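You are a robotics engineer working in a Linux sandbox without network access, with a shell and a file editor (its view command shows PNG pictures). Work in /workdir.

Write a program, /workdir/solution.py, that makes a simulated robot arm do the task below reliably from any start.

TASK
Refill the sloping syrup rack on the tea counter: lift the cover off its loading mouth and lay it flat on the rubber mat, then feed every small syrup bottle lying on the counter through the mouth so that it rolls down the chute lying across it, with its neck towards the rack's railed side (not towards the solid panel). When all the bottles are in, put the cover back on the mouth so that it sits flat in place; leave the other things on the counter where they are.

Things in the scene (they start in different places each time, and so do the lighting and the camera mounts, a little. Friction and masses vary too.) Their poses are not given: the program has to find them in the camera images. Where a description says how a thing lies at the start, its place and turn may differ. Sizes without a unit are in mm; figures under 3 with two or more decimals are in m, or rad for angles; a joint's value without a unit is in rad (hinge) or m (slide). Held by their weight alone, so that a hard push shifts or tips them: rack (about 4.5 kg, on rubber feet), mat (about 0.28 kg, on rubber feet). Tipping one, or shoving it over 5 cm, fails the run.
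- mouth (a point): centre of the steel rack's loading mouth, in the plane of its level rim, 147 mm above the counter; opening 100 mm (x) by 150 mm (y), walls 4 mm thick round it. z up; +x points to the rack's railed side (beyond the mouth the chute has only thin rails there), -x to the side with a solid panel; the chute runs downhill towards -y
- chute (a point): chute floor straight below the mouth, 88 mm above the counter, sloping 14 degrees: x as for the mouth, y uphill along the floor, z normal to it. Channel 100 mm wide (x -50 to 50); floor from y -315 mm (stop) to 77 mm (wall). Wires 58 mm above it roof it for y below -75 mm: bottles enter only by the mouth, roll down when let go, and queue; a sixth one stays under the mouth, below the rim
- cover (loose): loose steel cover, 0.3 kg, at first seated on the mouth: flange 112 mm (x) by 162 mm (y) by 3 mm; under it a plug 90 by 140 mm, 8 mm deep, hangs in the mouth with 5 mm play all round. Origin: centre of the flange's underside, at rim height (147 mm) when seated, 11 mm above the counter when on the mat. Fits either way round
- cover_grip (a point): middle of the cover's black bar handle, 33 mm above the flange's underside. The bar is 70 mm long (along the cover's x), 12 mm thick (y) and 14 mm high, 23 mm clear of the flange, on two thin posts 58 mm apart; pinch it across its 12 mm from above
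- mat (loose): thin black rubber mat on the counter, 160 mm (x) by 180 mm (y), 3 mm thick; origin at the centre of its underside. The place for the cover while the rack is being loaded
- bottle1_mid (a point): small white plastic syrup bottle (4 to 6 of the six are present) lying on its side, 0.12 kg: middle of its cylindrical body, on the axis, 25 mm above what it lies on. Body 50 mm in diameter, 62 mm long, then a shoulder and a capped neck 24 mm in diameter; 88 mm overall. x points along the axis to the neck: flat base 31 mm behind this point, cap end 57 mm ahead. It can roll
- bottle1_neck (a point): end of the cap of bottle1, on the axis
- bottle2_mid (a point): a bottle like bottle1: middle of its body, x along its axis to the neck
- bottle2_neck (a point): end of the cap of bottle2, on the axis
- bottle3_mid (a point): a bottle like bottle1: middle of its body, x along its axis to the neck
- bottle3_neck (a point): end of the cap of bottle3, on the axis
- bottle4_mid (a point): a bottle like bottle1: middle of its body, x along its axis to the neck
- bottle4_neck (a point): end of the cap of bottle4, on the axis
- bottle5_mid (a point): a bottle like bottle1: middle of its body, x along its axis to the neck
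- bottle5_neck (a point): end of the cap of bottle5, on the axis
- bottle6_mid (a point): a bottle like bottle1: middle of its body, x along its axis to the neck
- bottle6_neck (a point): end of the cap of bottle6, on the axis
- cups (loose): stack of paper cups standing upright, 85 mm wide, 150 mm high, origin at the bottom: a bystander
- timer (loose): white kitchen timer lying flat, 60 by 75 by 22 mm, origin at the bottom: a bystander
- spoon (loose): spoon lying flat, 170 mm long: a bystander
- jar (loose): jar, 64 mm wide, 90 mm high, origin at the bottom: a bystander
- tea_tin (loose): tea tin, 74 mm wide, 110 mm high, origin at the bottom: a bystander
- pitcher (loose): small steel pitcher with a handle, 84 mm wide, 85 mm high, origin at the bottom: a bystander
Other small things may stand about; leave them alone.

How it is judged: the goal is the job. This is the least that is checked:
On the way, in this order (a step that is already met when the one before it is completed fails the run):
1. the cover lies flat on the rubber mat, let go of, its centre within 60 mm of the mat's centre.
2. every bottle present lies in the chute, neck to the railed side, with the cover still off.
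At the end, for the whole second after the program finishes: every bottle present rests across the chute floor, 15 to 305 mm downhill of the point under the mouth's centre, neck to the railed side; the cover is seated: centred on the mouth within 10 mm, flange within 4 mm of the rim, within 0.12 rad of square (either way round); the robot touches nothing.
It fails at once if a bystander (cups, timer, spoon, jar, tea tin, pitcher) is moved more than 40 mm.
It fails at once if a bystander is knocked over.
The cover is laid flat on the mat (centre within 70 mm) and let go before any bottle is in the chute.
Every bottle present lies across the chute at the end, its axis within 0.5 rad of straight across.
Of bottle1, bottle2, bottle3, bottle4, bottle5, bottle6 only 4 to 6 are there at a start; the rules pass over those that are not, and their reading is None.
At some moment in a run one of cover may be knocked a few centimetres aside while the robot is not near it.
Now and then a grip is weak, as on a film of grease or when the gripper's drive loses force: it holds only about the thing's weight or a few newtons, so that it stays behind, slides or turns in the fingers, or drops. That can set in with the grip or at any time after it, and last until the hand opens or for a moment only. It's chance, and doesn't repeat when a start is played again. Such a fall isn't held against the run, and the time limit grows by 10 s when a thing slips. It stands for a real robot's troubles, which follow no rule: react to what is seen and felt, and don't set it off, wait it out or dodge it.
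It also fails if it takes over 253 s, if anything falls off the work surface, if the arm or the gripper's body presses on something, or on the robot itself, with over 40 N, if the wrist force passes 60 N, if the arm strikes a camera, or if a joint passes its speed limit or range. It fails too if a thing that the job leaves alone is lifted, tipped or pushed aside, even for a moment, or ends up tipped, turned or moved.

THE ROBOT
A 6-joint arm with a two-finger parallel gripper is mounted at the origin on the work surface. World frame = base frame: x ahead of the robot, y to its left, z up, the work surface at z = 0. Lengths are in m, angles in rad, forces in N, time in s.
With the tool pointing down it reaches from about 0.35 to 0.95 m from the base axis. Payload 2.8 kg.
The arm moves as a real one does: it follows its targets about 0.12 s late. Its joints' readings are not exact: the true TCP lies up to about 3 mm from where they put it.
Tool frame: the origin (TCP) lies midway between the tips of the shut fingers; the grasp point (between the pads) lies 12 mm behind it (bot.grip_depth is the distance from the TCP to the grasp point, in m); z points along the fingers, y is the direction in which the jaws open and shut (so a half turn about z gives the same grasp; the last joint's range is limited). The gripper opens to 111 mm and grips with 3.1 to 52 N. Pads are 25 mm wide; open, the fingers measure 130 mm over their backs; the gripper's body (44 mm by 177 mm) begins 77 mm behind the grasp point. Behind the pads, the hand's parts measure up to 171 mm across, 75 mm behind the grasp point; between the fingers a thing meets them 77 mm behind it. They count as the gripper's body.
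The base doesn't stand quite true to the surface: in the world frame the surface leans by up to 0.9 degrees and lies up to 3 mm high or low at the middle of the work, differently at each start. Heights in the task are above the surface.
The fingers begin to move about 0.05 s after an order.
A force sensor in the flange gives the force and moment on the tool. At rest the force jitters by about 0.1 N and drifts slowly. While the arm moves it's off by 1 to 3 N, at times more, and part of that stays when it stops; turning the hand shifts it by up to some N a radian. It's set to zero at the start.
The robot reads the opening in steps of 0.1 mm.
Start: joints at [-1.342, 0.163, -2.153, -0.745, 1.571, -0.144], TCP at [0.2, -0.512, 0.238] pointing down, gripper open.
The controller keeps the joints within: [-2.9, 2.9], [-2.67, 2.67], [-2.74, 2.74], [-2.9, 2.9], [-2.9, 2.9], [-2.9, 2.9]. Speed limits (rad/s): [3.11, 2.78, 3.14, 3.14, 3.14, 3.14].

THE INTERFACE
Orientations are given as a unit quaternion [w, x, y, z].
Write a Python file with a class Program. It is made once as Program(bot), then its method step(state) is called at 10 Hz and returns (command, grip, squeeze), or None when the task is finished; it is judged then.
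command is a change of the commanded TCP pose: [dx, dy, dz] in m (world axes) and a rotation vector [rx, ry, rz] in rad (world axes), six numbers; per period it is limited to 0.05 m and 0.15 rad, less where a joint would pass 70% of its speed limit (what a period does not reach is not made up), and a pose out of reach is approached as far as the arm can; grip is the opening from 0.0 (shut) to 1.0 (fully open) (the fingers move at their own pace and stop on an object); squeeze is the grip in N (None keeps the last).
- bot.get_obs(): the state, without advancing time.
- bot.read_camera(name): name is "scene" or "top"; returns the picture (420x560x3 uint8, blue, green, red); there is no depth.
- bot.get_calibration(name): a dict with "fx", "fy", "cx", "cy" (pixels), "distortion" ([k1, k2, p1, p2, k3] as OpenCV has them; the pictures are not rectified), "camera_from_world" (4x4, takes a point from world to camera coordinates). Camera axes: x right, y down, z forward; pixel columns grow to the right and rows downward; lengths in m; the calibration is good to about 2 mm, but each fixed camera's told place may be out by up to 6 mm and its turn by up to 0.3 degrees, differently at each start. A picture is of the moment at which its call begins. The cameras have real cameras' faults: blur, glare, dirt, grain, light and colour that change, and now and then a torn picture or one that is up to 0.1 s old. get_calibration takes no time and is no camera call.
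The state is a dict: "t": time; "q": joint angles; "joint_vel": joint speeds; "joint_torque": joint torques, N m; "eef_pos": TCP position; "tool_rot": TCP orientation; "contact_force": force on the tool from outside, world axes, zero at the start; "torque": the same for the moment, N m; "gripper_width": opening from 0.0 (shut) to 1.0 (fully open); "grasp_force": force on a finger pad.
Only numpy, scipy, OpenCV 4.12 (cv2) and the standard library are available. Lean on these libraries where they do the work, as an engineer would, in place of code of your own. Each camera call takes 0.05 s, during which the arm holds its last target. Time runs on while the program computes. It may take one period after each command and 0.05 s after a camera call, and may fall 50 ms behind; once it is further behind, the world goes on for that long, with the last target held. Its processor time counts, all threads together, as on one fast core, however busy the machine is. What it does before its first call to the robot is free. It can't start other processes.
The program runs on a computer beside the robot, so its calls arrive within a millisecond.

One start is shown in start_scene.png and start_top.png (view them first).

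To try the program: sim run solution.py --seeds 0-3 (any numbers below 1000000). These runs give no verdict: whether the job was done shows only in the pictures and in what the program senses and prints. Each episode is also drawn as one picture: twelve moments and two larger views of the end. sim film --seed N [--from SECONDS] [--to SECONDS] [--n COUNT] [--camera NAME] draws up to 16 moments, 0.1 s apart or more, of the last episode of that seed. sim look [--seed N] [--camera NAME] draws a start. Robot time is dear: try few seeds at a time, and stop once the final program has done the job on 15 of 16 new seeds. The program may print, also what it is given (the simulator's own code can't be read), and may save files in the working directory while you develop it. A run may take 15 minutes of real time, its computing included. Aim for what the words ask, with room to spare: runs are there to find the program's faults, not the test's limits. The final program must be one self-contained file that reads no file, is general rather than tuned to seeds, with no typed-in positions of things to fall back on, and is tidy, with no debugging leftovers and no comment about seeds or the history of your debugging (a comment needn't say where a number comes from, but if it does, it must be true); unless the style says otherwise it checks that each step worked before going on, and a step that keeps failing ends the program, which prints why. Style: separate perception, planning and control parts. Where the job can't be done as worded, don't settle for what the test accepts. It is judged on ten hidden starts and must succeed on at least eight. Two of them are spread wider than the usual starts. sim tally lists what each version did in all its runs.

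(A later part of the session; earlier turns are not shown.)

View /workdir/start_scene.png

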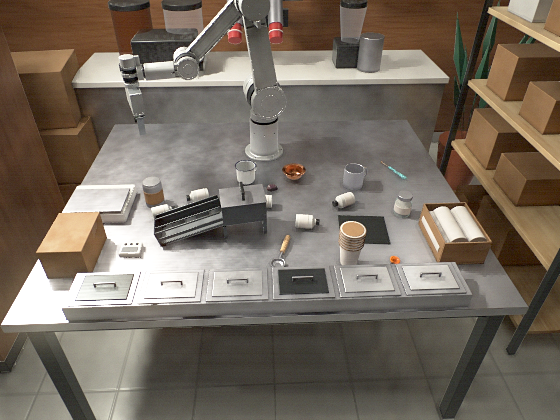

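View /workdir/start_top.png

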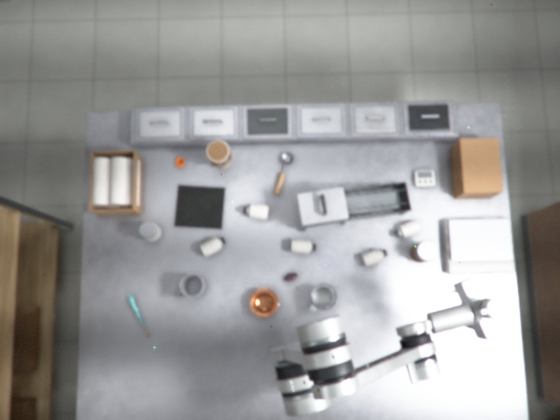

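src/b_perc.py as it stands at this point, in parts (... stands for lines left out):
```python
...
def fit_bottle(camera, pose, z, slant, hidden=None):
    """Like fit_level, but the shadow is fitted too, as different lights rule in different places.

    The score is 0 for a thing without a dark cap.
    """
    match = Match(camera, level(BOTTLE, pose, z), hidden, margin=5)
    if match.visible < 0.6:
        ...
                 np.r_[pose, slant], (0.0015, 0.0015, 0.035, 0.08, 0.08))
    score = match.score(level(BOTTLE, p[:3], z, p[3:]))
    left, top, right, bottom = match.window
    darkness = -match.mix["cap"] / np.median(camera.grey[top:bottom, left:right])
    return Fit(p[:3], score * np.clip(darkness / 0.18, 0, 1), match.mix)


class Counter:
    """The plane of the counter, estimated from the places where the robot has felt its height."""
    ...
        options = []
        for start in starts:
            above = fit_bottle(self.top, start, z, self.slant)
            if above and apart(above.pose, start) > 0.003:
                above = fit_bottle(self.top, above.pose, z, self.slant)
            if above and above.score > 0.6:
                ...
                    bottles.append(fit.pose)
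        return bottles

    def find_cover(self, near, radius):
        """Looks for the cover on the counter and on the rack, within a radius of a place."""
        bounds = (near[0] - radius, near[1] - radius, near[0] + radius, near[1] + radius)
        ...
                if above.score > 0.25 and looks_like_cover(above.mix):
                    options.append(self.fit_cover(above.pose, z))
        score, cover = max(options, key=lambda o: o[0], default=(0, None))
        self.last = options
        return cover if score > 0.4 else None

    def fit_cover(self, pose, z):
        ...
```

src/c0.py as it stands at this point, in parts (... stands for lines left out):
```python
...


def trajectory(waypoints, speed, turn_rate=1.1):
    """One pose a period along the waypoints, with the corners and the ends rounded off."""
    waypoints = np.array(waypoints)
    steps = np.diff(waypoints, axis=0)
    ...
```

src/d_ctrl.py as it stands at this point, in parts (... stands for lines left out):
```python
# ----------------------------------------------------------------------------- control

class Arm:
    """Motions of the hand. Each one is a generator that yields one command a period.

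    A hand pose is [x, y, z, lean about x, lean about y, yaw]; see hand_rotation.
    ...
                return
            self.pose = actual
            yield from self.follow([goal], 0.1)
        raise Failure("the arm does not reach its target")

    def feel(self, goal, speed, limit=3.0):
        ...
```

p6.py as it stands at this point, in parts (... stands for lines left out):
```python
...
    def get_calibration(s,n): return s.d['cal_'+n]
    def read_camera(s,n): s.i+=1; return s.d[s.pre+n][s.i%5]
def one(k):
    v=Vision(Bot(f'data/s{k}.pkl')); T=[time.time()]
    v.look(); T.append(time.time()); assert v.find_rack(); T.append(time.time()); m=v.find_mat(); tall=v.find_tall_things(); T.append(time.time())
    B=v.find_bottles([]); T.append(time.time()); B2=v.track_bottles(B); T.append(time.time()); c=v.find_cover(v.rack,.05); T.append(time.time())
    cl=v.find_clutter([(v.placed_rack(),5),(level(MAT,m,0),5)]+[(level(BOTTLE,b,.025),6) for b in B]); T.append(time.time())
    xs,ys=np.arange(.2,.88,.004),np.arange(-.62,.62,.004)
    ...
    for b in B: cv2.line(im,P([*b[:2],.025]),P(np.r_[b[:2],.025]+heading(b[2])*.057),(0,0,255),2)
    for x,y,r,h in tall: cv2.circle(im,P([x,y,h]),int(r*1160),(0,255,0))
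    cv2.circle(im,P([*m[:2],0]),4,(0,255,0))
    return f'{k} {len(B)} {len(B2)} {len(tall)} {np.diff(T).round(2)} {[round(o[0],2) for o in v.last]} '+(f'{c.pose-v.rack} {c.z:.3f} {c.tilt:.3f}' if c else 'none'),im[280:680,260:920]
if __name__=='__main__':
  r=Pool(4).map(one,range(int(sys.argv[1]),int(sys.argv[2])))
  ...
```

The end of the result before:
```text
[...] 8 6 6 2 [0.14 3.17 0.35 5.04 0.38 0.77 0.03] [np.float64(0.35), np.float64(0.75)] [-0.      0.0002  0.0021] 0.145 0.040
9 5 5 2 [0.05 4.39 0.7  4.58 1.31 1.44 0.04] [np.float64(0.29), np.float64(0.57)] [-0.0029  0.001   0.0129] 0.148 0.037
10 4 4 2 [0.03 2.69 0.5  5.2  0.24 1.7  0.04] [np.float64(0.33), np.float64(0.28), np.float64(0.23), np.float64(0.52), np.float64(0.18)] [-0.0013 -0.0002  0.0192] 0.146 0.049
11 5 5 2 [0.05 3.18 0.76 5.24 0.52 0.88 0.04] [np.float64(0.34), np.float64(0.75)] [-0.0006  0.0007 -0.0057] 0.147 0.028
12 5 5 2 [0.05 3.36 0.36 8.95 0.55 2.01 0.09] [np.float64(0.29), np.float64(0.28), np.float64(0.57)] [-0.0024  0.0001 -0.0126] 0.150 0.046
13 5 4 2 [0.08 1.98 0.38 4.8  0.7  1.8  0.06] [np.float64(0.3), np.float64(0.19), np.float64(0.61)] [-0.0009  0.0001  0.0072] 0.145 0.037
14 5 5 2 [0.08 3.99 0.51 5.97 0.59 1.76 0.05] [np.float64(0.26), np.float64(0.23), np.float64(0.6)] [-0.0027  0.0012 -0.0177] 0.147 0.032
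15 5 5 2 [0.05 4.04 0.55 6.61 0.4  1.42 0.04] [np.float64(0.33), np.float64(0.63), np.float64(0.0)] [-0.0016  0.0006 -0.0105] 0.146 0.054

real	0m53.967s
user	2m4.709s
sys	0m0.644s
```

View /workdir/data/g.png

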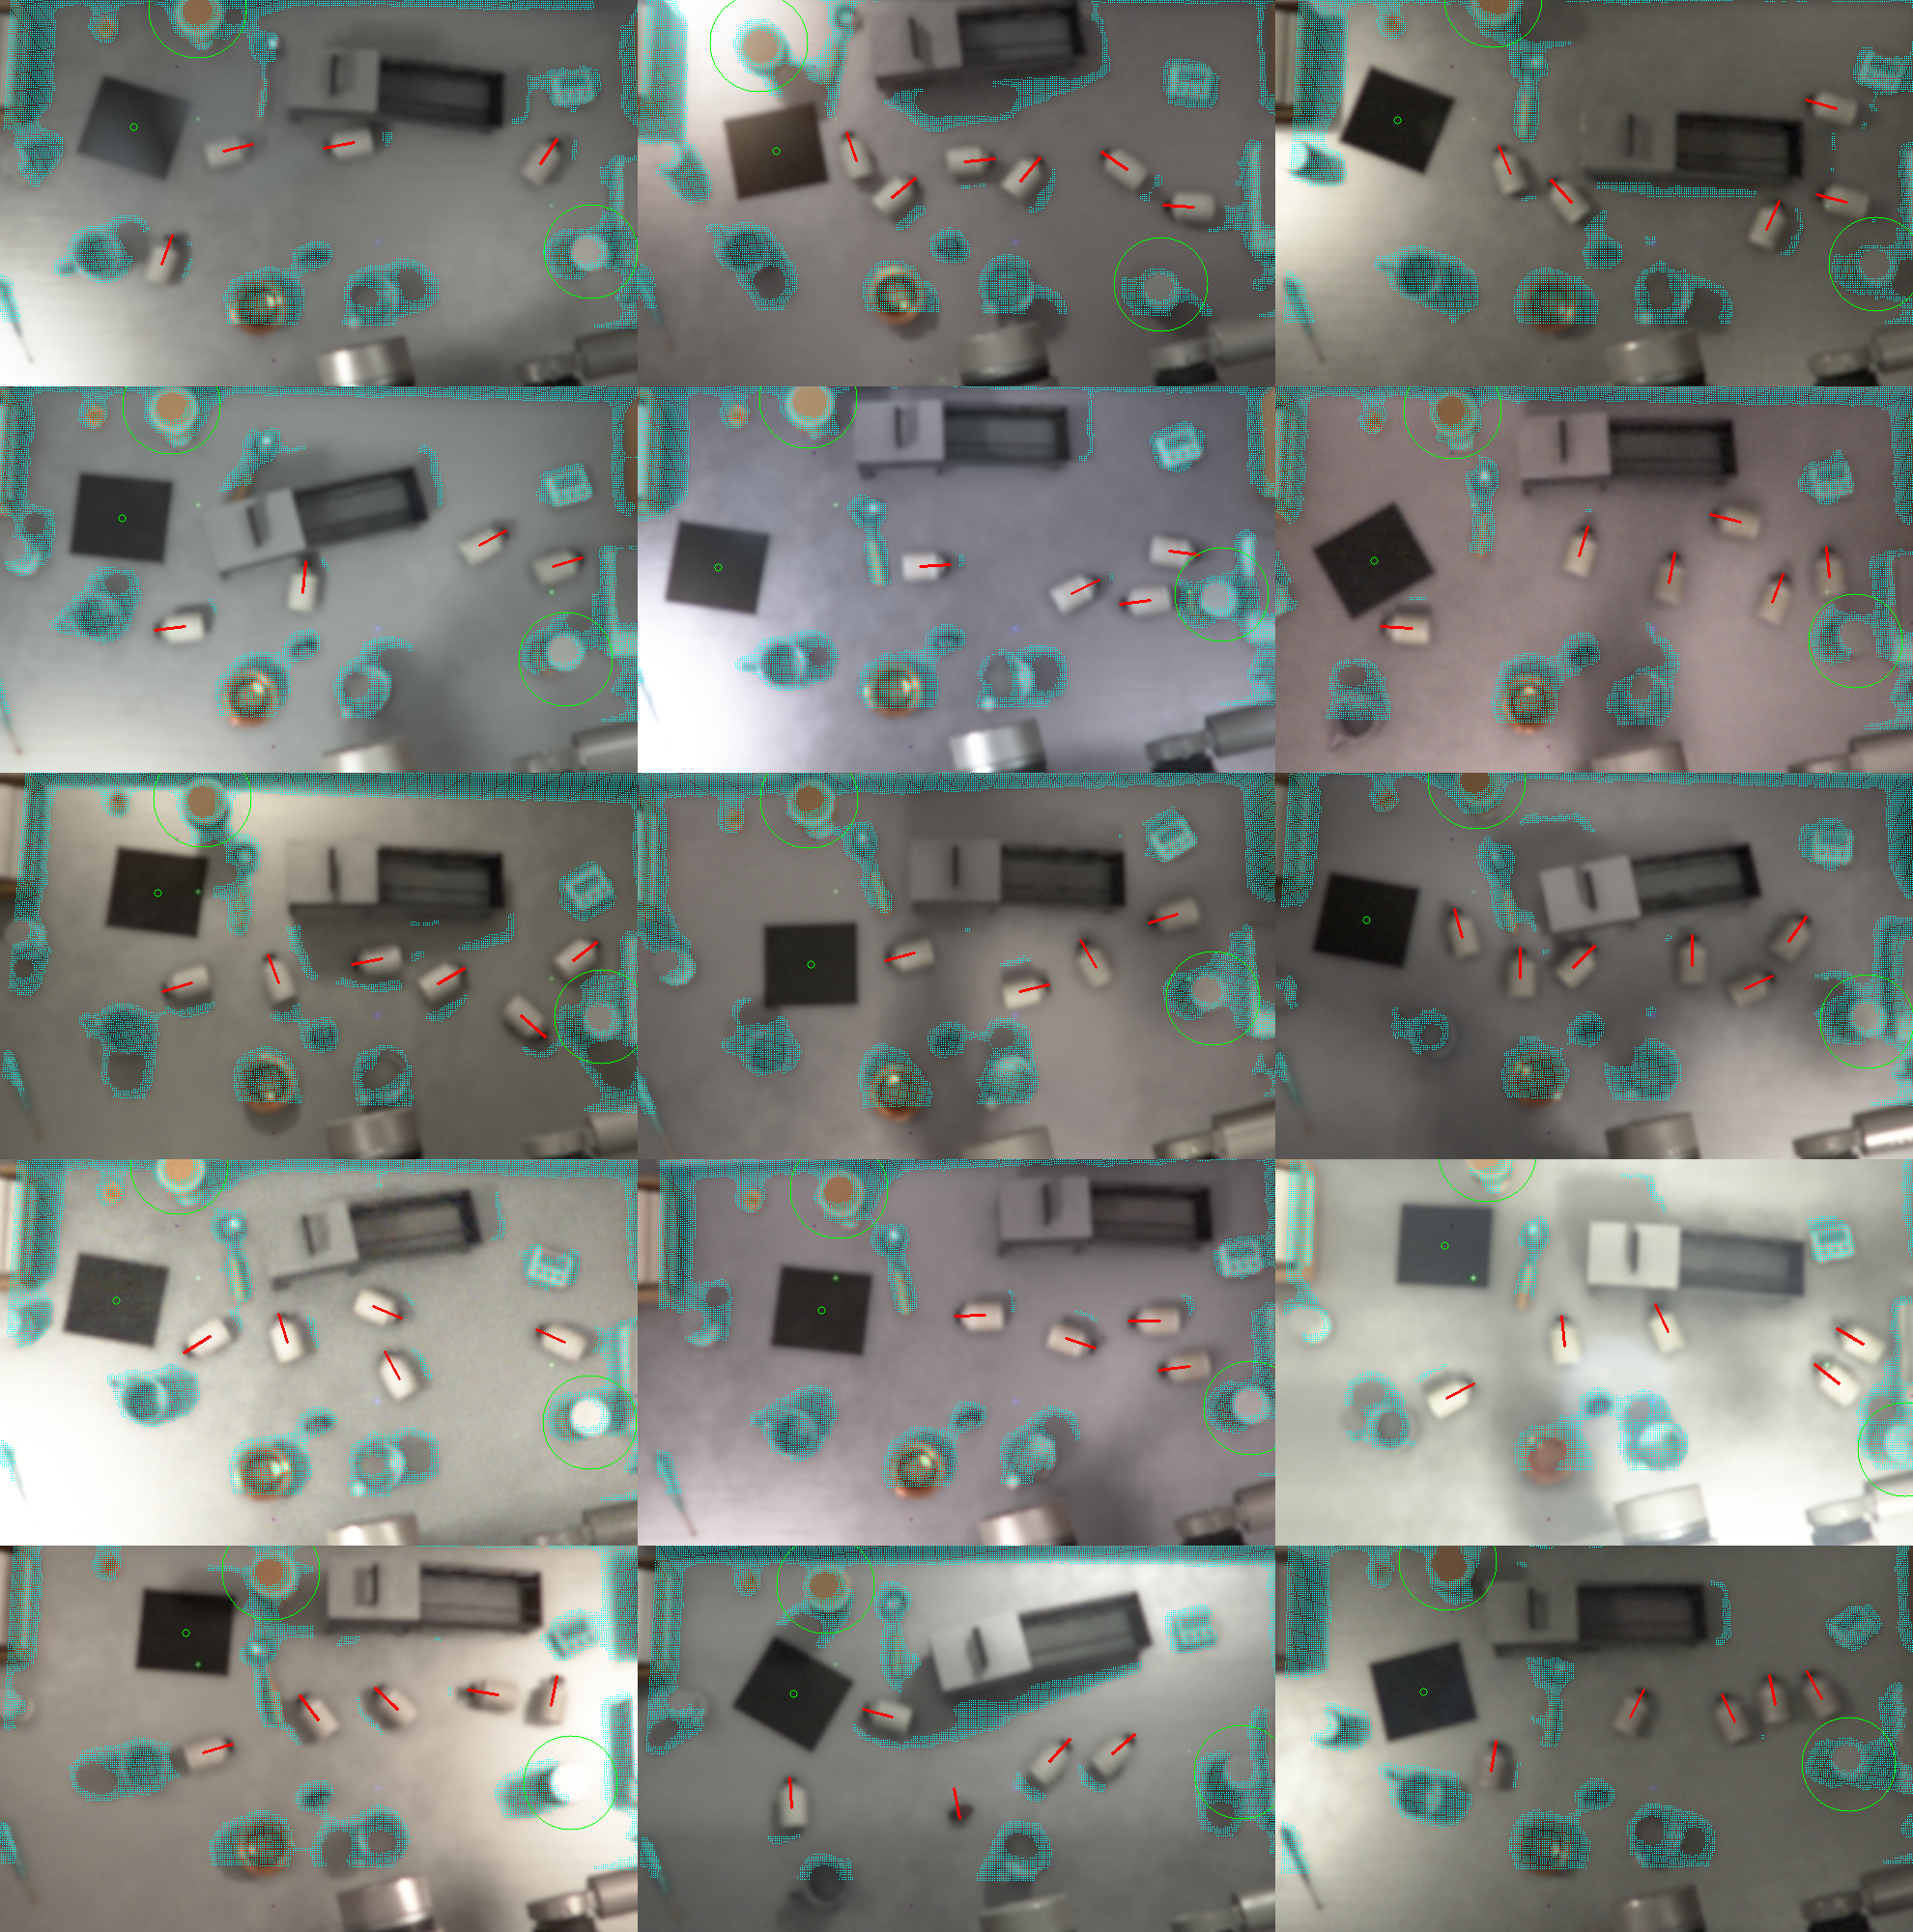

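```bash
cd /workdir; python3 - <<'E'
s=open('/workdir/src/b_perc.py').read()
s=s.replace('''    The score is 0 for a thing without a dark cap.
''','''    The score is marked down for a thing that lacks the dark cap or the round body.
''')
s=s.replace('''    darkness = -match.mix["cap"] / np.median(camera.grey[top:bottom, left:right])
    return Fit(p[:3], score * np.clip(darkness / 0.18, 0, 1), match.mix)
''','''    darkness = -match.mix["cap"] / np.median(camera.grey[top:bottom, left:right])
    body = np.linalg.norm([match.mix["body", k] for k in range(3)]) / (abs(match.mix["cap"]) + 1)
    return Fit(p[:3], score * np.clip(darkness / 0.18, 0, 1) * np.clip(body / 0.35, 0, 1), match.mix)
''')
s=s.replace('''            if above and apart(above.pose, start) > 0.003:''','''            if above and above.score > 0.5 and apart(above.pose, start) > 0.003:''')
s=s.replace("        self.last = options\n","").replace("return cover if score > 0.4 else None","return cover if score > 0.35 else None")
s=s.replace('''    def find_cover(self''','''    def count_in_chute(self):
        return None

    def find_cover(self''')
open('/workdir/src/b_perc.py','w').write(s)
E
sed -i 's/{\[round(o\[0\],2) for o in v.last\]} //; s/time.time()/time.process_time()/g' p6.py
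cat > src/c_plan.py <<'E'
# ----------------------------------------------------------------------------- planning

TRAVEL_Z = 0.19  # of the TCP; a bottle in the hand then clears the rack and every bystander
COVER_TRAVEL_Z = 0.21
CLUTTER_HEIGHT = 0.092  # assumed for whatever is not known to be taller
APPROACH = 0.055  # the last part of the way to a grasp, along the fingers
PARK_PLACE = np.array([0.2, -0.5, 0.24])  # beside the work, out of the cameras' way


def hand_rotation(pose):
    """A hand pose is [x, y, z, lean about x, lean about y, yaw]: pointing down, turned, then leant."""
    return Rotation.from_rotvec([pose[3], pose[4], 0]).as_matrix() @ turn(pose[5]) @ np.diag([1, -1, -1])


def hand_pose(position, rotation, near_yaw):
    axis = np.cross(-UP, rotation[:, 2])
    lean = axis / np.sinc(np.arccos(np.clip(-rotation[2, 2], -1, 1)) / np.pi)
    across = Rotation.from_rotvec(-lean).apply(rotation[:, 0])
    return np.r_[position, lean[:2], near_yaw + wrap(np.arctan2(across[1], across[0]) - near_yaw)]


def azimuth(place):
    return np.arctan2(place[1], place[0])


def upright(position, yaw):
    return np.r_[position, 0, 0, azimuth(position) + wrap(yaw - azimuth(position))]


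def shifted(pose, offset):
    return pose + np.r_[offset, 0, 0, 0]


def at_height(pose, z):
    return shifted(pose, UP * (z - pose[2]))


def backed_off(pose, distance):
    return shifted(pose, -distance * hand_rotation(pose)[:, 2])


def reachable(pose):
    """Whether the arm takes the pose within its joint ranges, with the wrist clear of base and clutter."""
    rotation = hand_rotation(pose)
    wrist = pose[:3] - TOOL_LENGTH * rotation[:, 2]
    base = azimuth(wrist) - np.arcsin(min(SIDE_OFFSET / np.hypot(*wrist[:2]), 1))
    link = np.cross(rotation[:, 2], heading(base + np.pi / 2))
    joint = wrist - WRIST_LINK * link / np.linalg.norm(link)
    outward = joint @ heading(base)
    span = np.hypot(outward, joint[2] - SHOULDER_Z)
    elbow_cosine = (span ** 2 - UPPER_ARM ** 2 - FOREARM ** 2) / (2 * UPPER_ARM * FOREARM)
    return np.cos(2.72) < elbow_cosine < np.cos(0.2) and outward > 0.13 and joint[2] > 0.145 \
        and abs(base - pose[5]) < 2.8


def route(start, goal):
    """Waypoints from start to goal that swing round the robot's base, not across it."""
    points = np.linspace(start, goal, 7)[1:-1]
    radius = np.hypot(points[:, 0], points[:, 1])
    least = min(0.45, np.hypot(*start[:2]), np.hypot(*goal[:2]))
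    points[:, :2] *= (np.maximum(radius, least) / radius)[:, None]
    return [*points, goal]


def trajectory(waypoints, speed, turn_rate=1.2):
    """One pose a period along the waypoints, with the corners and the ends rounded off."""
    waypoints = np.array(waypoints)
    steps = np.diff(waypoints, axis=0)
    times = np.maximum(np.linalg.norm(steps[:, :3], axis=1) / speed, np.linalg.norm(steps[:, 3:], axis=1) / turn_rate)
    times = np.r_[0, np.cumsum(times + 1e-6)] / PERIOD
    blend = 1 if speed < 0.05 else 3 if speed < 0.2 else 4
    ticks = np.arange(2 - blend, np.ceil(times[-1]) + blend)
    return np.array([np.convolve(np.interp(ticks, times, column), np.ones(blend) / blend, "valid")
                     for column in waypoints.T]).T


def box_surface(lo, hi, spacing):
    axes = [np.linspace(a, b, int(np.ceil((b - a) / spacing)) + 1) for a, b in zip(lo, hi)]
    points = np.array(list(product(*axes)))
    return points[np.any((points == lo) | (points == hi), axis=1)]


BODY_POINTS = box_surface((*-BODY_HALF, -BODY_BEHIND_TCP - 0.07), (*BODY_HALF, -BODY_BEHIND_TCP), 0.012)
FINGER_POINTS = box_surface((-FINGER_WIDTH / 2, 0, -BODY_BEHIND_TCP), (FINGER_WIDTH / 2, FINGER_THICKNESS, 0), 0.0125)
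BOTTLE_POINTS = revolve([(BOTTLE_BASE, BOTTLE_R), (0, BOTTLE_R), (0.031, BOTTLE_R), (BOTTLE_TIP, 0.012)]).reshape(-1, 3)


def box_distance(points, lo, hi):
    beyond = np.maximum(np.subtract(lo, points), np.subtract(points, hi))
    return np.linalg.norm(np.maximum(beyond, 0), axis=1) + np.minimum(beyond.max(axis=1), 0)


def cylinder_distance(along, across, lo, hi, radius):
    return box_distance(np.c_[along, across], (lo, -radius), (hi, radius))


class Grip(NamedTuple):
    """How the hand holds a bottle."""
    end_to_end: bool
    flipped: bool  # the hand is half a turn round
    roll: float  # lean about the bottle's axis
    pitch: float  # lean along the bottle's axis
    along: float  # of the grasp point, from the middle of the body
    opening: float

    def hand(self, middle, yaw):
        """The hand's pose for a bottle with this middle and yaw."""
        spin = np.pi * self.flipped + np.pi / 2 * self.end_to_end
        lean = Rotation.from_euler("yx", [self.pitch, self.roll]).as_matrix()
        rotation = turn(yaw) @ lean @ turn(spin) @ np.diag([1, -1, -1])
        past_axis = 0.006 if abs(self.roll) > 0.2 and not self.end_to_end else 0.009
        position = middle + self.along * heading(yaw) + past_axis * rotation[:, 2]
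        return hand_pose(position, rotation, azimuth(position))

    @property
    def cost(self):
        return (4 * self.roll ** 2 + 3 * self.pitch ** 2 + 0.4 * (abs(self.roll) + abs(self.pitch))
                + 0.05 * self.flipped
                + (0 if self.end_to_end else 25 * abs(self.along - 0.003) + 10 * (0.074 - self.opening)))


def both_ways(*degrees):
    return np.radians([0, *degrees, *np.negative(degrees)])


SIDE_GRIPS = sorted((Grip(False, *g) for g in product((False, True), both_ways(7, 14, 20), both_ways(10, 20, 30),
                                                      (0.003, -0.010, 0.014), (0.074, 0.062))), key=lambda g: g.cost)
END_GRIPS = sorted((Grip(True, flipped, roll, 0, BOTTLE_CENTRE, 0.106)
                    for flipped in (False, True) for roll in both_ways(10, 20, 30)), key=lambda g: g.cost)


class Move(NamedTuple):
    """Take a bottle to the mouth or, where that cannot be done at once, to a better place on the counter."""
    cost: float
    bottle: np.ndarray
    grip: Grip
    place: np.ndarray = None


class Planner:
    """Knows where everything is, and chooses grasps that keep the hand clear of it."""

    def __init__(self, vision, mat, tall_things, clutter):
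        self.vision, self.counter = vision, vision.counter
        self.mat, self.tall_things, self.clutter = mat, tall_things, clutter
        self.cover = None
        self.blocked = []  # moves that ran into something unseen

    def on_rack(self, local):
        rack = self.vision.placed_rack()
        return rack.origin + rack.rotation @ local

    def in_rack_frame(self, points):
        rack = self.vision.placed_rack()
        return (points - rack.origin) @ rack.rotation

    def middle(self, bottle):
        return np.r_[bottle[:2], self.counter.z(bottle) + BOTTLE_R]

    def solid_distance(self, points):
        """To the rack, the tall bystanders and the cover where it lies."""
        local = self.in_rack_frame(points)
        sloped = Rotation.from_euler("x", -CHUTE_SLOPE).apply(local - CHUTE_Z * UP)
        half = MOUTH_HALF + WALL + 0.001
        distances = [box_distance(local, (*-half, -0.1), (*half, RIM_Z)),
                     box_distance(sloped, (-half[0], CHUTE_END - WALL, -0.2), (half[0], 0, 0.062))]
        for x, y, radius, height in self.tall_things:
            distances.append(cylinder_distance(points[:, 2] - self.counter.z((x, y)),
                                               np.hypot(points[:, 0] - x, points[:, 1] - y), -0.1, height, radius))
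        if self.cover is not None:
            local = (points - np.r_[self.cover.pose[:2], self.cover.z]) @ turn(self.cover.pose[2])
            distances.append(box_distance(local, (*-FLANGE_HALF, -0.1), (*FLANGE_HALF, FLANGE_THICKNESS)))
            distances.append(box_distance(local, (-0.035, -0.006, 0), (0.035, 0.006, BAR_Z + 0.007)))
        return np.min(distances)

    def bottle_distance(self, points, bottles):
        distances = [1.0]
        for bottle in bottles:
            local = (points - self.middle(bottle)) @ turn(bottle[2])
            across = np.hypot(local[:, 1], local[:, 2])
            distances.append(cylinder_distance(local[:, 0], across, BOTTLE_BASE, 0.035, BOTTLE_R).min())
            distances.append(cylinder_distance(local[:, 0], across, 0, BOTTLE_TIP, 0.012).min())
        return min(distances)

    def clutter_distance(self, points):
        cells = (points[:, :2] - WORK_AREA[:2]) / Vision.CLUTTER_CELL
        sideways = map_coordinates(self.clutter, cells.T, order=1, mode="nearest")
        return np.maximum(sideways, points[:, 2] - self.counter.z(points) - CLUTTER_HEIGHT).min()

    def approach(self, hand):
        """The poses on the way down to a grasp."""
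        before = backed_off(hand, APPROACH)
        return [at_height(before, TRAVEL_Z), before, hand]

    def risk(self, grip, bottle, others):
        """The price of too little room round the hand on its way to a bottle; infinite where there is none."""
        hand = grip.hand(self.middle(bottle), bottle[2])
        above, before, _ = self.approach(hand)
        if not all(reachable(pose) for pose in (above, before, hand)):
            return np.inf
        rotation = hand_rotation(hand)
        finger = FINGER_POINTS + [0, grip.opening / 2, 0]
        path = np.array([hand, (hand + before) / 2, before, shifted(before, 0.04 * UP)])[:, None, :3]
        fingers = (np.r_[finger, finger * [1, -1, 1]] @ rotation.T + path).reshape(-1, 3)
        body = (BODY_POINTS @ rotation.T + path).reshape(-1, 3)
        floor = (fingers[:, 2] - self.counter.z(fingers)).min()
        finger_room, body_room = self.solid_distance(fingers), self.solid_distance(body)
        if min(floor, finger_room, body_room) < 0.002:
            return np.inf

        def lack(room, wanted):
            return max(0, 1 - room / wanted)

        return (4 * lack(floor, 0.007) + 4 * lack(finger_room, 0.006) + 5 * lack(body_room, 0.010)
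                + 1.0 * lack(self.bottle_distance(fingers, others), 0.005)
                + 3.0 * lack(self.clutter_distance(body), 0.004)
                + 0.2 * lack(self.clutter_distance(fingers), 0.004)
                + sum(3.0 for m in self.blocked if apart(m.bottle, bottle) < 0.01 and m.grip[:4] == grip[:4]))

    def in_mouth(self, grip):
        """The hand's pose when its bottle lies on the chute floor, in the middle of the mouth."""
        middle = self.on_rack([-BOTTLE_CENTRE, 0, CHUTE_Z + BOTTLE_R / np.cos(CHUTE_SLOPE)])
        return grip._replace(roll=0).hand(middle, self.vision.rack[2])

    def best_grip(self, grips, bottle, others, limit):
        best = Move(limit, bottle, None)
        for grip in grips:
            if grip.cost >= best.cost:
                break
            cost = grip.cost + self.risk(grip, bottle, others)
            if cost < best.cost and (grip.end_to_end or reachable(self.in_mouth(grip))):
                best = Move(cost, bottle, grip)
        return best

    def relocation(self, bottle, others, limit):
        """The cheapest way to slide a bottle to a place where it is easy to take."""
        best = Move(limit, bottle, None)
        turning = [g for g in SIDE_GRIPS[:8]]
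        grips = [(2.0 + g.cost + self.risk(g, bottle, others), g) for g in END_GRIPS + turning]
        for cost, grip in sorted(grips, key=lambda o: o[0])[:4]:
            for distance, direction, twist in product((0.04, 0.08, 0.12), np.arange(8) * np.pi / 4, (0, 0.6, -0.6)):
                total = cost + 2 * distance + 0.3 * abs(twist)
                if total >= best.cost:
                    continue
                place = bottle + np.r_[distance * heading(direction)[:2], twist]
                swept = np.concatenate([BOTTLE_POINTS @ turn(p[2]).T + self.middle(p)
                                        for p in np.linspace(bottle, place, 5)[1:]])
                if min(self.solid_distance(swept), self.bottle_distance(swept, others)) < 0.004:
                    continue
                total += 0.5 * (self.clutter_distance(swept) < 0.004) + 1.5 * (self.clutter_distance(swept) < 0.001)
                total += self.risk(grip, (bottle + place) / 2, others) + self.risk(grip, place, others)
                if total < best.cost:
                    total += self.best_grip(SIDE_GRIPS[:30], place, others, best.cost).cost
                turned = grip.hand(self.middle(place), place[2])[5] - grip.hand(self.middle(bottle), bottle[2])[5]
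                if total < best.cost and abs(turned) < 1:
                    best = Move(total, bottle, grip, place)
        return best

    def next_move(self, bottles):
        """Deals with the easiest bottle first, which makes room for the others. None if none can be taken."""
        def others(bottle):
            return [b for b in bottles if b is not bottle]

        for limit in (0.3, 2.0):
            best = min((self.best_grip(SIDE_GRIPS, b, others(b), limit) for b in bottles), key=lambda m: m.cost)
            if best.grip:
                return best
        moves = [self.relocation(b, others(b), 8.0) for b in bottles]
        moves += [self.best_grip(SIDE_GRIPS, b, others(b), m.cost) for b, m in zip(bottles, moves)]
        return min((m for m in moves if m.grip), key=lambda m: m.cost, default=None)

    def carry_route(self, start, goal):
        """To the mouth from the side, not along the chute's roof, where a dropped bottle would be hard to get."""
        x, y, _ = self.in_rack_frame(start[:3])
        if y > -0.1:
            return route(start, goal)
        side = 0.115 if x > 0.06 else -0.115
        corners = [(side, y), (side, -0.05)] if abs(x) < 0.115 else [(side, -0.05)]
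        points = [start[:2], *(self.on_rack([*c, 0])[:2] for c in corners), goal[:2]]
        way = np.cumsum(np.linalg.norm(np.diff(points, axis=0), axis=1))
        poses = start + np.outer(np.minimum(way / way[-2], 1), goal - start)
        poses[:, :2] = points[1:]
        return list(poses)

    def cover_hand(self, position, cover_yaw):
        """The hand's pose over the bar, the way round that needs the least turning."""
        return upright(position, azimuth(position) + wrap(cover_yaw - azimuth(position), np.pi))

    def mat_hand(self, held):
        """Where to lay the cover: square on the mat, and shifted a little if the hand needs room."""
        options = []
        for shift in product((0, -0.015, 0.015), repeat=2):
            position = np.r_[self.mat[:2], self.counter.z(self.mat) + MAT_THICKNESS + PLUG_DEPTH + held]
            hand = self.cover_hand(position + turn(self.mat[2]) @ [*shift, 0], self.mat[2])
            options.append((min(self.solid_distance(BODY_POINTS @ hand_rotation(hand).T + hand[:3]), 0.02), hand))
        return max(options, key=lambda o: o[0])[1]


E
cat > src/d_ctrl.py <<'E'
# ----------------------------------------------------------------------------- control

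FREE_SPEED, CARRY_SPEED, NEAR_SPEED, FEEL_SPEED = 0.4, 0.25, 0.15, 0.025
LIGHT_SQUEEZE, FIRM_SQUEEZE = 3.1, 25.0


class Contact(NamedTuple):
    place: np.ndarray  # of the TCP
    wrench: np.ndarray

    def lever(self):
        """Where, seen from the TCP, something pushes up from below."""
        force, moment = self.wrench[:3], self.wrench[3:]
        moment = moment + np.cross(SENSOR_BEHIND_TCP * UP, force)
        return np.cross(UP, moment) / max(force[2], 1)


class Arm:
    """Motions of the hand. Each one is a generator that yields one command a period."""

    def __init__(self, state):
        self.state = state
        self.pose = self.measured(azimuth(state["eef_pos"]))
        self.opening, self.squeeze = MAX_OPENING, LIGHT_SQUEEZE

    def measured(self, near_yaw):
        rotation = Rotation.from_quat(self.state["tool_rot"], scalar_first=True)
        return hand_pose(self.position, rotation.as_matrix(), near_yaw)

    @property
    def position(self):
        return np.array(self.state["eef_pos"])

    @property
    def width(self):
        return self.state["gripper_width"] * MAX_OPENING

    @property
    def wrench(self):
        return np.r_[self.state["contact_force"], self.state["torque"]]

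    def holds(self, width):
        return abs(self.width - width) < 0.003

    def send(self, pose):
        change = Rotation.from_matrix(hand_rotation(pose) @ hand_rotation(self.pose).T).as_rotvec()
        command = np.r_[pose[:3] - self.pose[:3], change]
        self.pose = np.array(pose)
        yield command, self.opening / MAX_OPENING, self.squeeze

    def wait(self, seconds):
        """Holds still; returns the mean wrench over the later half of the time."""
        readings = []
        for _ in range(round(seconds / PERIOD)):
            yield from self.send(self.pose)
            readings.append(self.wrench)
        return np.mean(readings[len(readings) // 2:], axis=0)

    def follow(self, waypoints, speed, holding=None):
        """Runs through the waypoints. Stops and returns False if a held thing of that width is lost."""
        for pose in trajectory([self.pose, *waypoints], speed):
            yield from self.send(pose)
            if holding and not self.holds(holding):
                return False
        return True

    def settle(self):
        """Lets the arm catch up, and makes up for any part of the commands that it dropped."""
        goal = self.pose
        for _ in range(3):
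            for _ in range(8):
                yield from self.wait(PERIOD)
                error = self.measured(goal[5]) - goal
                if np.linalg.norm(error[:3]) < 0.004 and np.abs(error[3:]).max() < 0.015:
                    return
            self.pose = goal + error
            yield from self.follow([goal], NEAR_SPEED)
        raise Failure("the arm does not reach its target")

    def feel(self, goal, speed=FEEL_SPEED, limit=3.0):
        """Moves straight to the goal. If something pushes back, stops there and returns the Contact."""
        zero = yield from self.wait(0.2)
        direction = goal[:3] - self.pose[:3]
        direction = direction / np.linalg.norm(direction)
        for pose in [*trajectory([self.pose, goal], speed), goal, goal]:
            yield from self.send(pose)
            felt = self.wrench - zero
            if -felt[:3] @ direction > limit or np.linalg.norm(felt[:3]) > 2.5 * limit:
                lag = (self.pose[:3] - self.position) @ direction
                yield from self.send(shifted(self.pose, -direction * (lag + 0.001)))
                return Contact(self.position, max(felt, self.wrench - zero, key=lambda w: np.linalg.norm(w[:3])))
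        return None

    def fingers(self, opening, squeeze=None):
        """Moves the fingers and waits until they stand still."""
        self.opening, self.squeeze = opening, squeeze or self.squeeze
        yield from self.wait(0.2)
        for _ in range(30):
            before = self.width
            yield from self.wait(PERIOD)
            if abs(self.width - before) < 0.0005:
                break

    def pinch(self, thickness):
        """Closes lightly on a thing that may lie off centre. Returns its middle, or None if it is not there."""
        zero = yield from self.wait(0.2)
        yield from self.fingers(0, LIGHT_SQUEEZE)
        force = (yield from self.wait(0.2))[:3] - zero[:3]
        if self.width < thickness - 0.002:
            return None
        jaws = hand_rotation(self.pose)[:, 1]
        return self.position + jaws * np.sign(force @ jaws) * max(self.width - thickness, 0) / 2


E
cat > src/e_job.py <<'E'
# ----------------------------------------------------------------------------- job

ATTEMPTS = 5


class Job:
    """The steps of the task, each checked by sight or touch before the next begins."""

    def __init__(self, bot, arm):
        self.arm, self.vision = arm, Vision(bot)
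        self.planner = None
        self.bottles, self.total = [], 0
        self.cover_place = None  # where the cover was last seen or left

    def say(self, text):
        print(f"{self.arm.state['t']:5.1f} s  {text}")

    def run(self):
        yield from self.survey()
        yield from self.open_rack()
        yield from self.load_bottles()
        yield from self.close_rack()
        self.say(f"done: {self.total} bottles are in the rack and the cover is seated")

    # Looking

    def survey(self):
        vision = self.vision
        for _ in range(ATTEMPTS):
            vision.look()
            mat = vision.find_mat() if vision.find_rack() else None
            if mat is not None:
                break
            yield from self.arm.wait(0.5)
        else:
            raise Failure("the rack or the mat cannot be found")
        self.bottles = vision.find_bottles([])
        known = [(vision.placed_rack(), 5), (level(MAT, mat, 0), 5)]
        known += [(level(BOTTLE, bottle, BOTTLE_R), 6) for bottle in self.bottles]
        self.planner = Planner(vision, mat, vision.find_tall_things(), vision.find_clutter(known))
        self.cover_place = vision.rack
        self.say(f"found the rack, the mat and {len(self.bottles)} bottles")

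    def travel(self, goal):
        """With an empty hand: up, across, and stop above the work."""
        up = at_height(self.arm.pose, max(self.arm.pose[2], TRAVEL_Z))
        yield from self.arm.follow([up, *route(up, goal)], FREE_SPEED)

    def stand_back_and_look(self):
        park = upright(PARK_PLACE, azimuth(PARK_PLACE) + np.clip(self.arm.pose[5], -1.2, 1.2) + 0.4)
        if apart(self.arm.pose, park) > 0.02:
            yield from self.travel(park)
        yield from self.arm.wait(0.2)
        self.vision.look()

    def locate_cover(self):
        """Looks near the cover's last place first, then further afield."""
        for radius in (0.06, 0.15, 0.3):
            cover = self.vision.find_cover(self.cover_place, radius)
            if cover:
                self.cover_place = cover.pose
                return cover
            yield from self.stand_back_and_look()
        raise Failure("the cover cannot be found")

    # The cover

    def take_cover(self, cover):
        """Grips the bar and lifts the cover. Returns the TCP's height above the flange's underside, or None."""
        arm = self.arm
        hand = self.planner.cover_hand(cover.bar, cover.pose[2])
        arm.opening = 0.06
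        yield from self.travel(at_height(hand, COVER_TRAVEL_Z))
        yield from arm.follow([at_height(hand, cover.z + 0.022 + 0.08 * cover.tilt)], CARRY_SPEED)
        yield from arm.settle()
        flange = yield from arm.feel(at_height(hand, cover.z - 0.014), speed=0.015)
        if flange:
            underside = flange.place[2] - FLANGE_THICKNESS
            yield from arm.follow([at_height(hand, underside + BAR_Z - GRIP_DEPTH - 0.002)], 0.08)
            for _ in range(3):
                bar = yield from arm.pinch(BAR_WIDTH)
                if bar is None or arm.width < BAR_WIDTH + 0.002:
                    break
                yield from arm.follow([np.r_[bar[:2], arm.pose[2:]]], 0.04)
            yield from arm.fingers(0, FIRM_SQUEEZE)
            held = arm.position[2] - underside
            self.underside = underside
            if arm.holds(BAR_WIDTH) and (yield from arm.follow([shifted(arm.pose, 0.02 * UP)], 0.06, BAR_WIDTH)) \
                    and (yield from arm.follow([at_height(hand, COVER_TRAVEL_Z)], CARRY_SPEED, BAR_WIDTH)):
                return held
        self.say("the cover was not gripped or stayed behind")
        yield from arm.fingers(0.06)
        return None

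    def carry_cover(self, goal, clearance):
        """Carries the cover to a little above the goal. False if it was lost on the way."""
        arm = self.arm
        waypoints = route(arm.pose, at_height(goal, COVER_TRAVEL_Z))
        arrived = (yield from arm.follow(waypoints, CARRY_SPEED, BAR_WIDTH)) \
            and (yield from arm.follow([shifted(goal, clearance * UP)], NEAR_SPEED, BAR_WIDTH))
        self.cover_place = arm.position
        yield from arm.settle()
        if not arrived:
            self.say("the cover slipped out of the fingers")
            yield from arm.fingers(0.06)
        return arrived

    def lay_cover_on_mat(self, held):
        """Returns the height of the flange's underside when it touched down, or None."""
        self.planner.cover = None
        hand = self.planner.mat_hand(held)
        if not (yield from self.carry_cover(hand, 0.024)):
            return None
        contact = yield from self.arm.feel(shifted(hand, -0.016 * UP), speed=0.02, limit=2.5)
        kept = self.arm.holds(BAR_WIDTH)
        yield from self.arm.fingers(0.06)
        return contact.place[2] - held if contact and kept else None

    def lies_on_mat(self, cover, within):
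        height = cover.z - self.vision.counter.z(cover.pose)
        return apart(cover.pose, self.planner.mat) < within and cover.tilt < 0.13 and height < 0.024

    def is_seated(self, cover):
        rack = self.vision.rack
        height = cover.z - self.vision.counter.z(rack)
        return apart(cover.pose, rack) < 0.009 and abs(wrap(cover.pose[2] - rack[2], np.pi)) < 0.1 \
            and abs(height - RIM_Z) < 0.008

    def open_rack(self):
        counter, measured = self.vision.counter, False
        self.vision.look()
        for _ in range(ATTEMPTS):
            cover = yield from self.locate_cover()
            if self.lies_on_mat(cover, 0.045):
                self.planner.cover = cover
                break
            seated = self.is_seated(cover)
            held = yield from self.take_cover(cover)
            if held is not None:
                if seated:
                    counter.add(self.vision.rack, self.underside - RIM_Z, 0.001)
                underside = yield from self.lay_cover_on_mat(held)
                if underside is not None:
                    z = underside - PLUG_DEPTH - MAT_THICKNESS
                    if abs(z - counter.z(self.planner.mat)) < 0.011:
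                        counter.add(self.planner.mat, z, 0.0015)
                    if not measured:
                        yield from self.measure_mouth()
                        measured = True
            yield from self.stand_back_and_look()
        else:
            raise Failure("the cover cannot be laid on the mat")
        if not measured:
            yield from self.measure_mouth()
            yield from self.stand_back_and_look()
        self.say("the cover lies on the mat")

    def seat_cover(self, held):
        """Lowers the plug into the mouth, stepping away from any wall that it lands on."""
        arm = self.arm
        hand = self.planner.cover_hand(self.planner.on_rack([0, 0, RIM_Z + held]), self.vision.rack[2])
        if not (yield from self.carry_cover(hand, 0.02)):
            return False
        seat = hand[2]
        for _ in range(ATTEMPTS):
            contact = yield from arm.feel(at_height(hand, seat - 0.006), speed=0.015, limit=4.0)
            if not arm.holds(BAR_WIDTH) or contact is None or contact.place[2] < seat + 0.0035:
                yield from arm.fingers(0.06)
                return contact is not None and contact.place[2] < seat + 0.0035
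            lever = contact.lever()
            self.say(f"the cover's plug landed on the rim, {1000 * (contact.place[2] - seat):.0f} mm high")
            hand = shifted(hand, -0.004 * lever / np.linalg.norm(lever))
            yield from arm.follow([shifted(arm.pose, 0.004 * UP), at_height(hand, contact.place[2] + 0.005)], 0.04)
        yield from arm.follow([at_height(arm.pose, COVER_TRAVEL_Z)], NEAR_SPEED)
        yield from self.lay_cover_on_mat(held)
        return False

    def close_rack(self):
        felt_seated = False
        for _ in range(ATTEMPTS + 2):
            cover = yield from self.locate_cover()
            if felt_seated and self.is_seated(cover):
                return
            flat = cover.tilt < 0.13 and (cover.z < 0.04 or self.is_seated(cover))
            held = yield from self.take_cover(cover)
            felt_seated = False
            if held is not None and flat:
                felt_seated = yield from self.seat_cover(held)
            elif held is not None:
                yield from self.lay_cover_on_mat(held)
            yield from self.stand_back_and_look()
        raise Failure("the cover cannot be seated")

    # The mouth

    def pinch_wall(self, rack, local, jaws_yaw):
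        """Finds the middle of the wall near a point of the rim, given in the rack's frame."""
        arm = self.arm
        rim = np.r_[rack[:2], self.vision.counter.z(rack) + RIM_Z] + turn(rack[2]) @ [*local, 0]
        hand = upright(rim + 0.012 * UP, rack[2] + jaws_yaw)
        arm.opening = 0.06
        if arm.pose[2] < 0.1 or apart(arm.pose, rack) > 0.15:
            yield from self.travel(at_height(hand, TRAVEL_Z))
        yield from arm.follow([at_height(arm.pose, max(arm.pose[2], hand[2] + 0.008)), shifted(hand, 0.008 * UP), hand],
                              NEAR_SPEED)
        yield from arm.settle()
        blocked = yield from arm.feel(at_height(hand, rim[2] - 0.012), speed=0.03)
        wall = None if blocked else (yield from arm.pinch(WALL))
        yield from arm.fingers(0.06)
        return None if wall is None else (wall - np.r_[rack[:2], 0]) @ turn(rack[2])

    def measure_mouth(self):
        """One pinch of the uphill wall and two of a side wall give the rack's true pose."""
        wall_x, wall_y = MOUTH_HALF + WALL / 2
        for _ in range(3):
            rack = self.vision.rack.copy()
            end = yield from self.pinch_wall(rack, (0, wall_y), 0)
            if end is None:
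                continue
            rack[:2] += (end[1] - wall_y) * heading(rack[2] + np.pi / 2)[:2]
            quarter = np.copysign(np.pi / 2, azimuth(rack) - rack[2] - 0.15)
            upper = yield from self.pinch_wall(rack, (wall_x, 0.048), quarter)
            lower = yield from self.pinch_wall(rack, (wall_x, -0.048), quarter)
            if upper is None or lower is None:
                continue
            twist = (lower[0] - upper[0]) / (upper[1] - lower[1])
            if abs(twist) < 0.06:
                rack += np.r_[((upper[0] + lower[0]) / 2 - wall_x) * heading(rack[2])[:2], twist]
                self.say(f"the mouth is {1000 * apart(rack, self.vision.rack):.0f} mm from where it was seen")
                self.correct_cameras(rack)
                return
        raise Failure("the walls of the mouth cannot be felt")

    def correct_cameras(self, rack):
        before = self.vision.top.position
        self.vision.set_rack(rack)
        shift = self.vision.top.position - before
        self.bottles = [bottle + shift for bottle in self.bottles]
        self.planner.shift(shift)

    # The bottles

    def take_bottle(self, move):
        """Grips a bottle. Returns the way down to it, or None."""
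        arm, planner = self.arm, self.planner
        above, before, hand = way = planner.approach(move.grip.hand(planner.middle(move.bottle), move.bottle[2]))
        arm.opening = move.grip.opening
        yield from self.travel(above)
        yield from arm.follow([before], CARRY_SPEED)
        yield from arm.settle()
        contact = yield from arm.feel(hand, speed=0.03)
        if contact and np.linalg.norm(contact.place - hand[:3]) > 0.005:
            self.say("the hand met something on its way to a bottle")
            planner.blocked.append(move)
        else:
            if contact:
                yield from arm.follow([backed_off(arm.pose, 0.002)], FEEL_SPEED)
            yield from arm.fingers(0, FIRM_SQUEEZE)
            if arm.holds(self.held_width(move)):
                return way
            self.say("the fingers did not close on a bottle")
        yield from self.let_go(move, way)
        return None

    @staticmethod
    def held_width(move):
        return BOTTLE_TIP - BOTTLE_BASE if move.grip.end_to_end else 2 * BOTTLE_R

    def let_go(self, move, way):
        """Opens the hand and backs out of the way it came by."""
        above, before, _ = way
        yield from self.arm.fingers(move.grip.opening)
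        yield from self.arm.follow([before, above] if self.arm.pose[2] < before[2] else [above], NEAR_SPEED)

    def relocate(self, move):
        arm, planner, width = self.arm, self.planner, self.held_width(move)
        self.say("moving a bottle to where the hand has room")
        if (yield from self.take_bottle(move)) is None:
            return
        way = planner.approach(move.grip.hand(planner.middle(move.place), move.place[2]))
        lift = 0.012 * UP
        if (yield from arm.follow([shifted(arm.pose, lift), shifted(way[-1], lift)], 0.08, width)):
            yield from arm.feel(shifted(way[-1], -0.004 * UP), speed=0.02)
        else:
            way = planner.approach(arm.pose)
        yield from self.let_go(move, way)

    def lower_into_mouth(self, hand):
        """Lowers the held bottle to the chute floor, stepping along its axis if an end lands on the rim.

        Returns by how much it touched down higher than expected, or None if it does not go in.
        """
        arm, axis = self.arm, heading(self.vision.rack[2])
        steps = None
        for attempt in range(ATTEMPTS):
            contact = yield from arm.feel(at_height(arm.pose, hand[2] - 0.008), speed=0.028)
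            high = contact.place[2] - hand[2] if contact else -0.008
            if high < 0.016 or not arm.holds(2 * BOTTLE_R):
                return high
            self.say(f"the bottle landed on something, {1000 * high:.0f} mm high")
            if high < 0.034 or attempt == ATTEMPTS - 1:
                break
            if steps is None:
                base_landed = high > 0.052
                steps = np.array([0.006, 0.012, -0.006, -0.012]) * (1 if base_landed else -1)
            retry = at_height(shifted(hand, steps[attempt] * axis), hand[2] + 0.066)
            yield from arm.follow([at_height(arm.pose, retry[2]), retry], 0.06)
        return None

    def feed(self, move):
        arm, planner, width = self.arm, self.planner, 2 * BOTTLE_R
        way = yield from self.take_bottle(move)
        if way is None:
            return
        above, before, grasp = way
        hand = planner.in_mouth(move.grip)
        over = at_height(hand, TRAVEL_Z)
        carried = (yield from arm.follow([before], NEAR_SPEED, width)) \
            and (yield from arm.follow([above, *planner.carry_route(above, over)], CARRY_SPEED, width))
        if not carried:
            self.say("the bottle slipped out of the fingers")
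            if arm.pose[2] < before[2]:
                yield from self.let_go(move, way)
            return
        yield from arm.settle()
        high = yield from self.lower_into_mouth(hand)
        if high is None:
            self.say("the bottle does not go in; laying it back")
            over = at_height(arm.pose, TRAVEL_Z + 0.02)
            back = planner.carry_route(above, over)[-2::-1]
            if (yield from arm.follow([over, *back, above, before], NEAR_SPEED, width)):
                yield from arm.feel(backed_off(grasp, -0.004))
                yield from self.let_go(move, way)
            return
        if abs(high) < 0.006 and arm.holds(width):
            self.vision.counter.add(move.bottle, self.vision.counter.z(move.bottle) - high, 0.002)
        yield from arm.fingers(0.062)
        yield from arm.follow([backed_off(arm.pose, 0.06)], 0.1)

    def load_bottles(self):
        vision = self.vision
        self.bottles = vision.find_bottles(vision.track_bottles(self.bottles))
        self.total = len(self.bottles)
        for _ in range(12):
            if not self.bottles:
                break
            move = self.planner.next_move(self.bottles)
            if move is None:
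                raise Failure("no safe grasp reaches the remaining bottles")
            self.say(f"{move}")
            yield from (self.feed(move) if move.place is None else self.relocate(move))
            yield from self.stand_back_and_look()
            self.bottles = vision.find_bottles(vision.track_bottles(self.bottles))
            self.say(f"{len(self.bottles)} left")


class Program:
    def __init__(self, bot):
        self.arm = Arm(bot.get_obs())
        self.job = Job(bot, self.arm)
        self.commands = self.job.run()

    def step(self, state):
        self.arm.state = state
        try:
            return next(self.commands, None)
        except Failure as failure:
            self.job.say(f"giving up: {failure}")
            return None
E
python3 - <<'E'
s=open('/workdir/src/c_plan.py').read()
s=s.replace('''        self.cover = None
        self.blocked''','''        self.clutter_origin = np.array(WORK_AREA[:2])
        self.cover = None
        self.blocked''').replace("- WORK_AREA[:2])","- self.clutter_origin)").replace('''    def on_rack(self''','''    def shift(self, offset):
        """Follows a correction of the cameras."""
        self.mat = self.mat + offset
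        self.tall_things = [(x + offset[0], y + offset[1], *size) for x, y, *size in self.tall_things]
        self.clutter_origin = self.clutter_origin + offset[:2]

    def on_rack(self''')
open('/workdir/src/c_plan.py','w').write(s)
E
cat > src/z_dev.py <<'E'


import pickle as _pk
np.set_printoptions(precision=4,suppress=True,linewidth=200)
_P=Program
class Program(_P):
    def __init__(s,bot):
        super().__init__(bot)
        s.d={'cal_top':bot.get_calibration('top'),'cal_scene':bot.get_calibration('scene'),'looks':[],'log':[],'ev':[]}
        s.name='%04d'%(int(abs(s.d['cal_top']['camera_from_world'][0][3])*1e6)%10000); print('id',s.name)
        v=s.job.vision
        def wrapf(o,n,show=True):
            f=getattr(o,n)
            def g(*a,**k):
                r=f(*a,**k); s.d['ev'].append((s.arm.state['t'],n,repr(a),repr(r)))
                if n=='look': s.d['looks'].append(dict(t=s.arm.state['t'],top=v.top.colour.astype('uint8'),scene=v.scene.colour.astype('uint8'),pos=(v.top.position,v.scene.position),rack=v.rack,plane=None if v.counter is None else (v.counter.middle,v.counter.plane),slant=v.slant)); s.save()
                if n=='set_rack': s.d.setdefault('racks',[]).append((a[0].copy(),v.counter.z(a[0])))
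                if show: print('      ',n,r if r is not None else a)
                return r
            setattr(o,n,g)
        wrapf(v,'look',False); wrapf(v,'find_cover'); wrapf(v,'set_rack')
        f=s.arm.feel
        def feel(goal,*a,**k):
            r=yield from f(goal,*a,**k)
            if r: print('       feel t=%.1f'%s.arm.state['t'],(r.place-goal[:3])*1000,r.wrench[:3].round(1),'lever',(r.lever()[:2]*1000).round())
            return r
        s.arm.feel=feel
    def save(s): _pk.dump(s.d,open('/workdir/data/r_%s.pkl'%s.name,'wb'))
    def step(s,st):
        s.d['log'].append((st,s.arm.pose.copy(),s.arm.opening,''))
        c=super().step(st)
        if c is None: s.save()
        return c
E
cat > build.sh <<'E'
cat src/a_head.py src/b_perc.py src/c_plan.py src/d_ctrl.py src/e_job.py > solution.py
cat solution.py src/z_dev.py > dev.py
E
sh build.sh
cat > p7.py <<'E'
from p6 import *
exec(open('solution.py').read())
np.set_printoptions(precision=3,suppress=True,linewidth=200)
def one(k):
    v=Vision(Bot(f'data/s{k}.pkl')); v.look(); v.find_rack(); m=v.find_mat(); t=time.process_time(); B=v.find_bottles([]); o=f'{k} {len(B)} {time.process_time()-t:.1f}\n'
    P=Planner(v,m,v.find_tall_things(),v.find_clutter([(v.placed_rack(),5),(level(MAT,m,0),5)]+[(level(BOTTLE,b,.025),6) for b in B]))
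    P.cover=Cover(m,.011,0,None)
    for i in range(9):
        if not B: break
        t=time.process_time(); mv=P.next_move(B)
        if mv is None: o+=f'   NONE {B}\n'; break
        if mv.cost>0: o+=f'   {mv.cost:.2f} {mv.bottle} {P.in_rack_frame(P.middle(mv.bottle))[:2]} {np.array(mv.grip,float)} {mv.place} {time.process_time()-t:.2f}\n'
        B=[b for b in B if b is not mv.bottle]+([mv.place] if mv.place is not None else [])
    return o
print(''.join(Pool(4).map(one,range(int(sys.argv[1]),int(sys.argv[2])))))
E
OMP_NUM_THREADS=1 python3 p7.py 0 16
```

```text
0 4 3.1
   0.12 [ 0.307  0.309 -0.312] [-0.345  0.295] [0.    0.    0.    0.    0.003 0.062] None 0.06
   2.61 [ 0.542 -0.048  1.78 ] [-0.092 -0.049] [ 1.     0.    -0.175  0.     0.013  0.106] [ 0.462 -0.048  1.78 ] 3.03
1 6 3.4
   0.12 [ 0.483 -0.001 -1.483] [-0.213 -0.063] [0.    0.    0.    0.    0.003 0.062] None 0.08
   0.18 [ 0.412  0.133 -0.831] [-0.262  0.081] [0.    0.    0.    0.    0.003 0.062] None 0.06
   0.20 [ 0.447 -0.108 -0.699] [-0.265 -0.163] [0.    0.    0.    0.    0.003 0.074] None 0.03
2 5 3.7
   0.00 [ 0.598 -0.407  1.285] [ 0.086 -0.39 ] [0.    0.    0.    0.    0.003 0.074] None 0.07
   0.10 [ 0.371 -0.271 -0.451] [-0.144 -0.26 ] [0.    0.    0.    0.    0.003 0.074] None 0.08
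   0.16 [ 0.421 -0.42   1.301] [-0.09  -0.407] [0.    0.    0.    0.175 0.003 0.074] None 0.07
   2.46 [0.42  0.09  0.702] [-0.103  0.102] [1.    0.    0.    0.    0.013 0.106] [0.392 0.118 0.102] 2.32
3 4 2.7
   0.11 [ 0.429  0.036 -0.078] [-0.118 -0.06 ] [0.    0.    0.122 0.    0.003 0.074] None 0.01
4 4 3.3
5 6 2.9
6 6 3.0
   0.12 [0.415 0.275 1.879] [-0.183  0.261] [0.    0.    0.    0.    0.003 0.062] None 0.16
   0.20 [ 0.426 -0.185 -1.008] [-0.188 -0.199] [0.    0.    0.    0.    0.003 0.074] None 0.14
   0.47 [ 0.476 -0.437 -0.888] [-0.146 -0.452] [ 0.     0.    -0.122  0.175  0.003  0.062] None 1.49
   2.07 [ 0.47  -0.08   1.783] [-0.141 -0.096] [ 0.     0.    -0.122  0.     0.014  0.074] None 5.04
7 4 2.5
   0.16 [0.484 0.086 1.798] [-0.136  0.074] [0.    0.    0.    0.175 0.003 0.074] None 0.02
8 6 3.3
   0.50 [ 0.445  0.059 -0.75 ] [-0.111  0.051] [ 0.     0.     0.    -0.175 -0.01   0.074] None 0.20
9 5 3.1
   0.09 [0.481 0.09  0.307] [-0.16   0.072] [0.    0.    0.    0.    0.003 0.074] None 0.08
   0.12 [ 0.416 -0.121  0.503] [-0.269 -0.12 ] [0.    0.    0.    0.    0.003 0.062] None 0.09
   0.54 [ 0.553 -0.071 -1.974] [-0.125 -0.101] [0.    0.    0.122 0.175 0.014 0.074] None 0.27
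10 4 3.2
11 5 3.1
   0.11 [ 0.458 -0.11   0.395] [-0.122 -0.076] [ 0.     0.    -0.122  0.     0.003  0.074] None 0.01
12 5 2.8
   0.02 [0.47  0.032 0.634] [-0.221  0.097] [0.    0.    0.    0.    0.003 0.074] None 0.01
   0.08 [ 0.492 -0.116  0.792] [-0.201 -0.052] [0.    0.    0.    0.    0.003 0.074] None 0.01
13 5 3.5
   0.12 [0.5   0.16  1.305] [-0.058  0.178] [0.    0.    0.    0.    0.003 0.062] None 0.03
   0.21 [0.367 0.044 3.356] [-0.217  0.101] [ 0.     1.     0.    -0.175  0.003  0.074] None 0.01
14 5 3.3
   0.12 [ 0.383  0.226 -0.183] [-0.275  0.097] [0.    0.    0.    0.    0.003 0.062] None 0.02
15 5 3.0
   0.28 [0.526 0.123 0.868] [-0.144  0.09 ] [ 0.     0.     0.    -0.175  0.003  0.062] None 0.05
```

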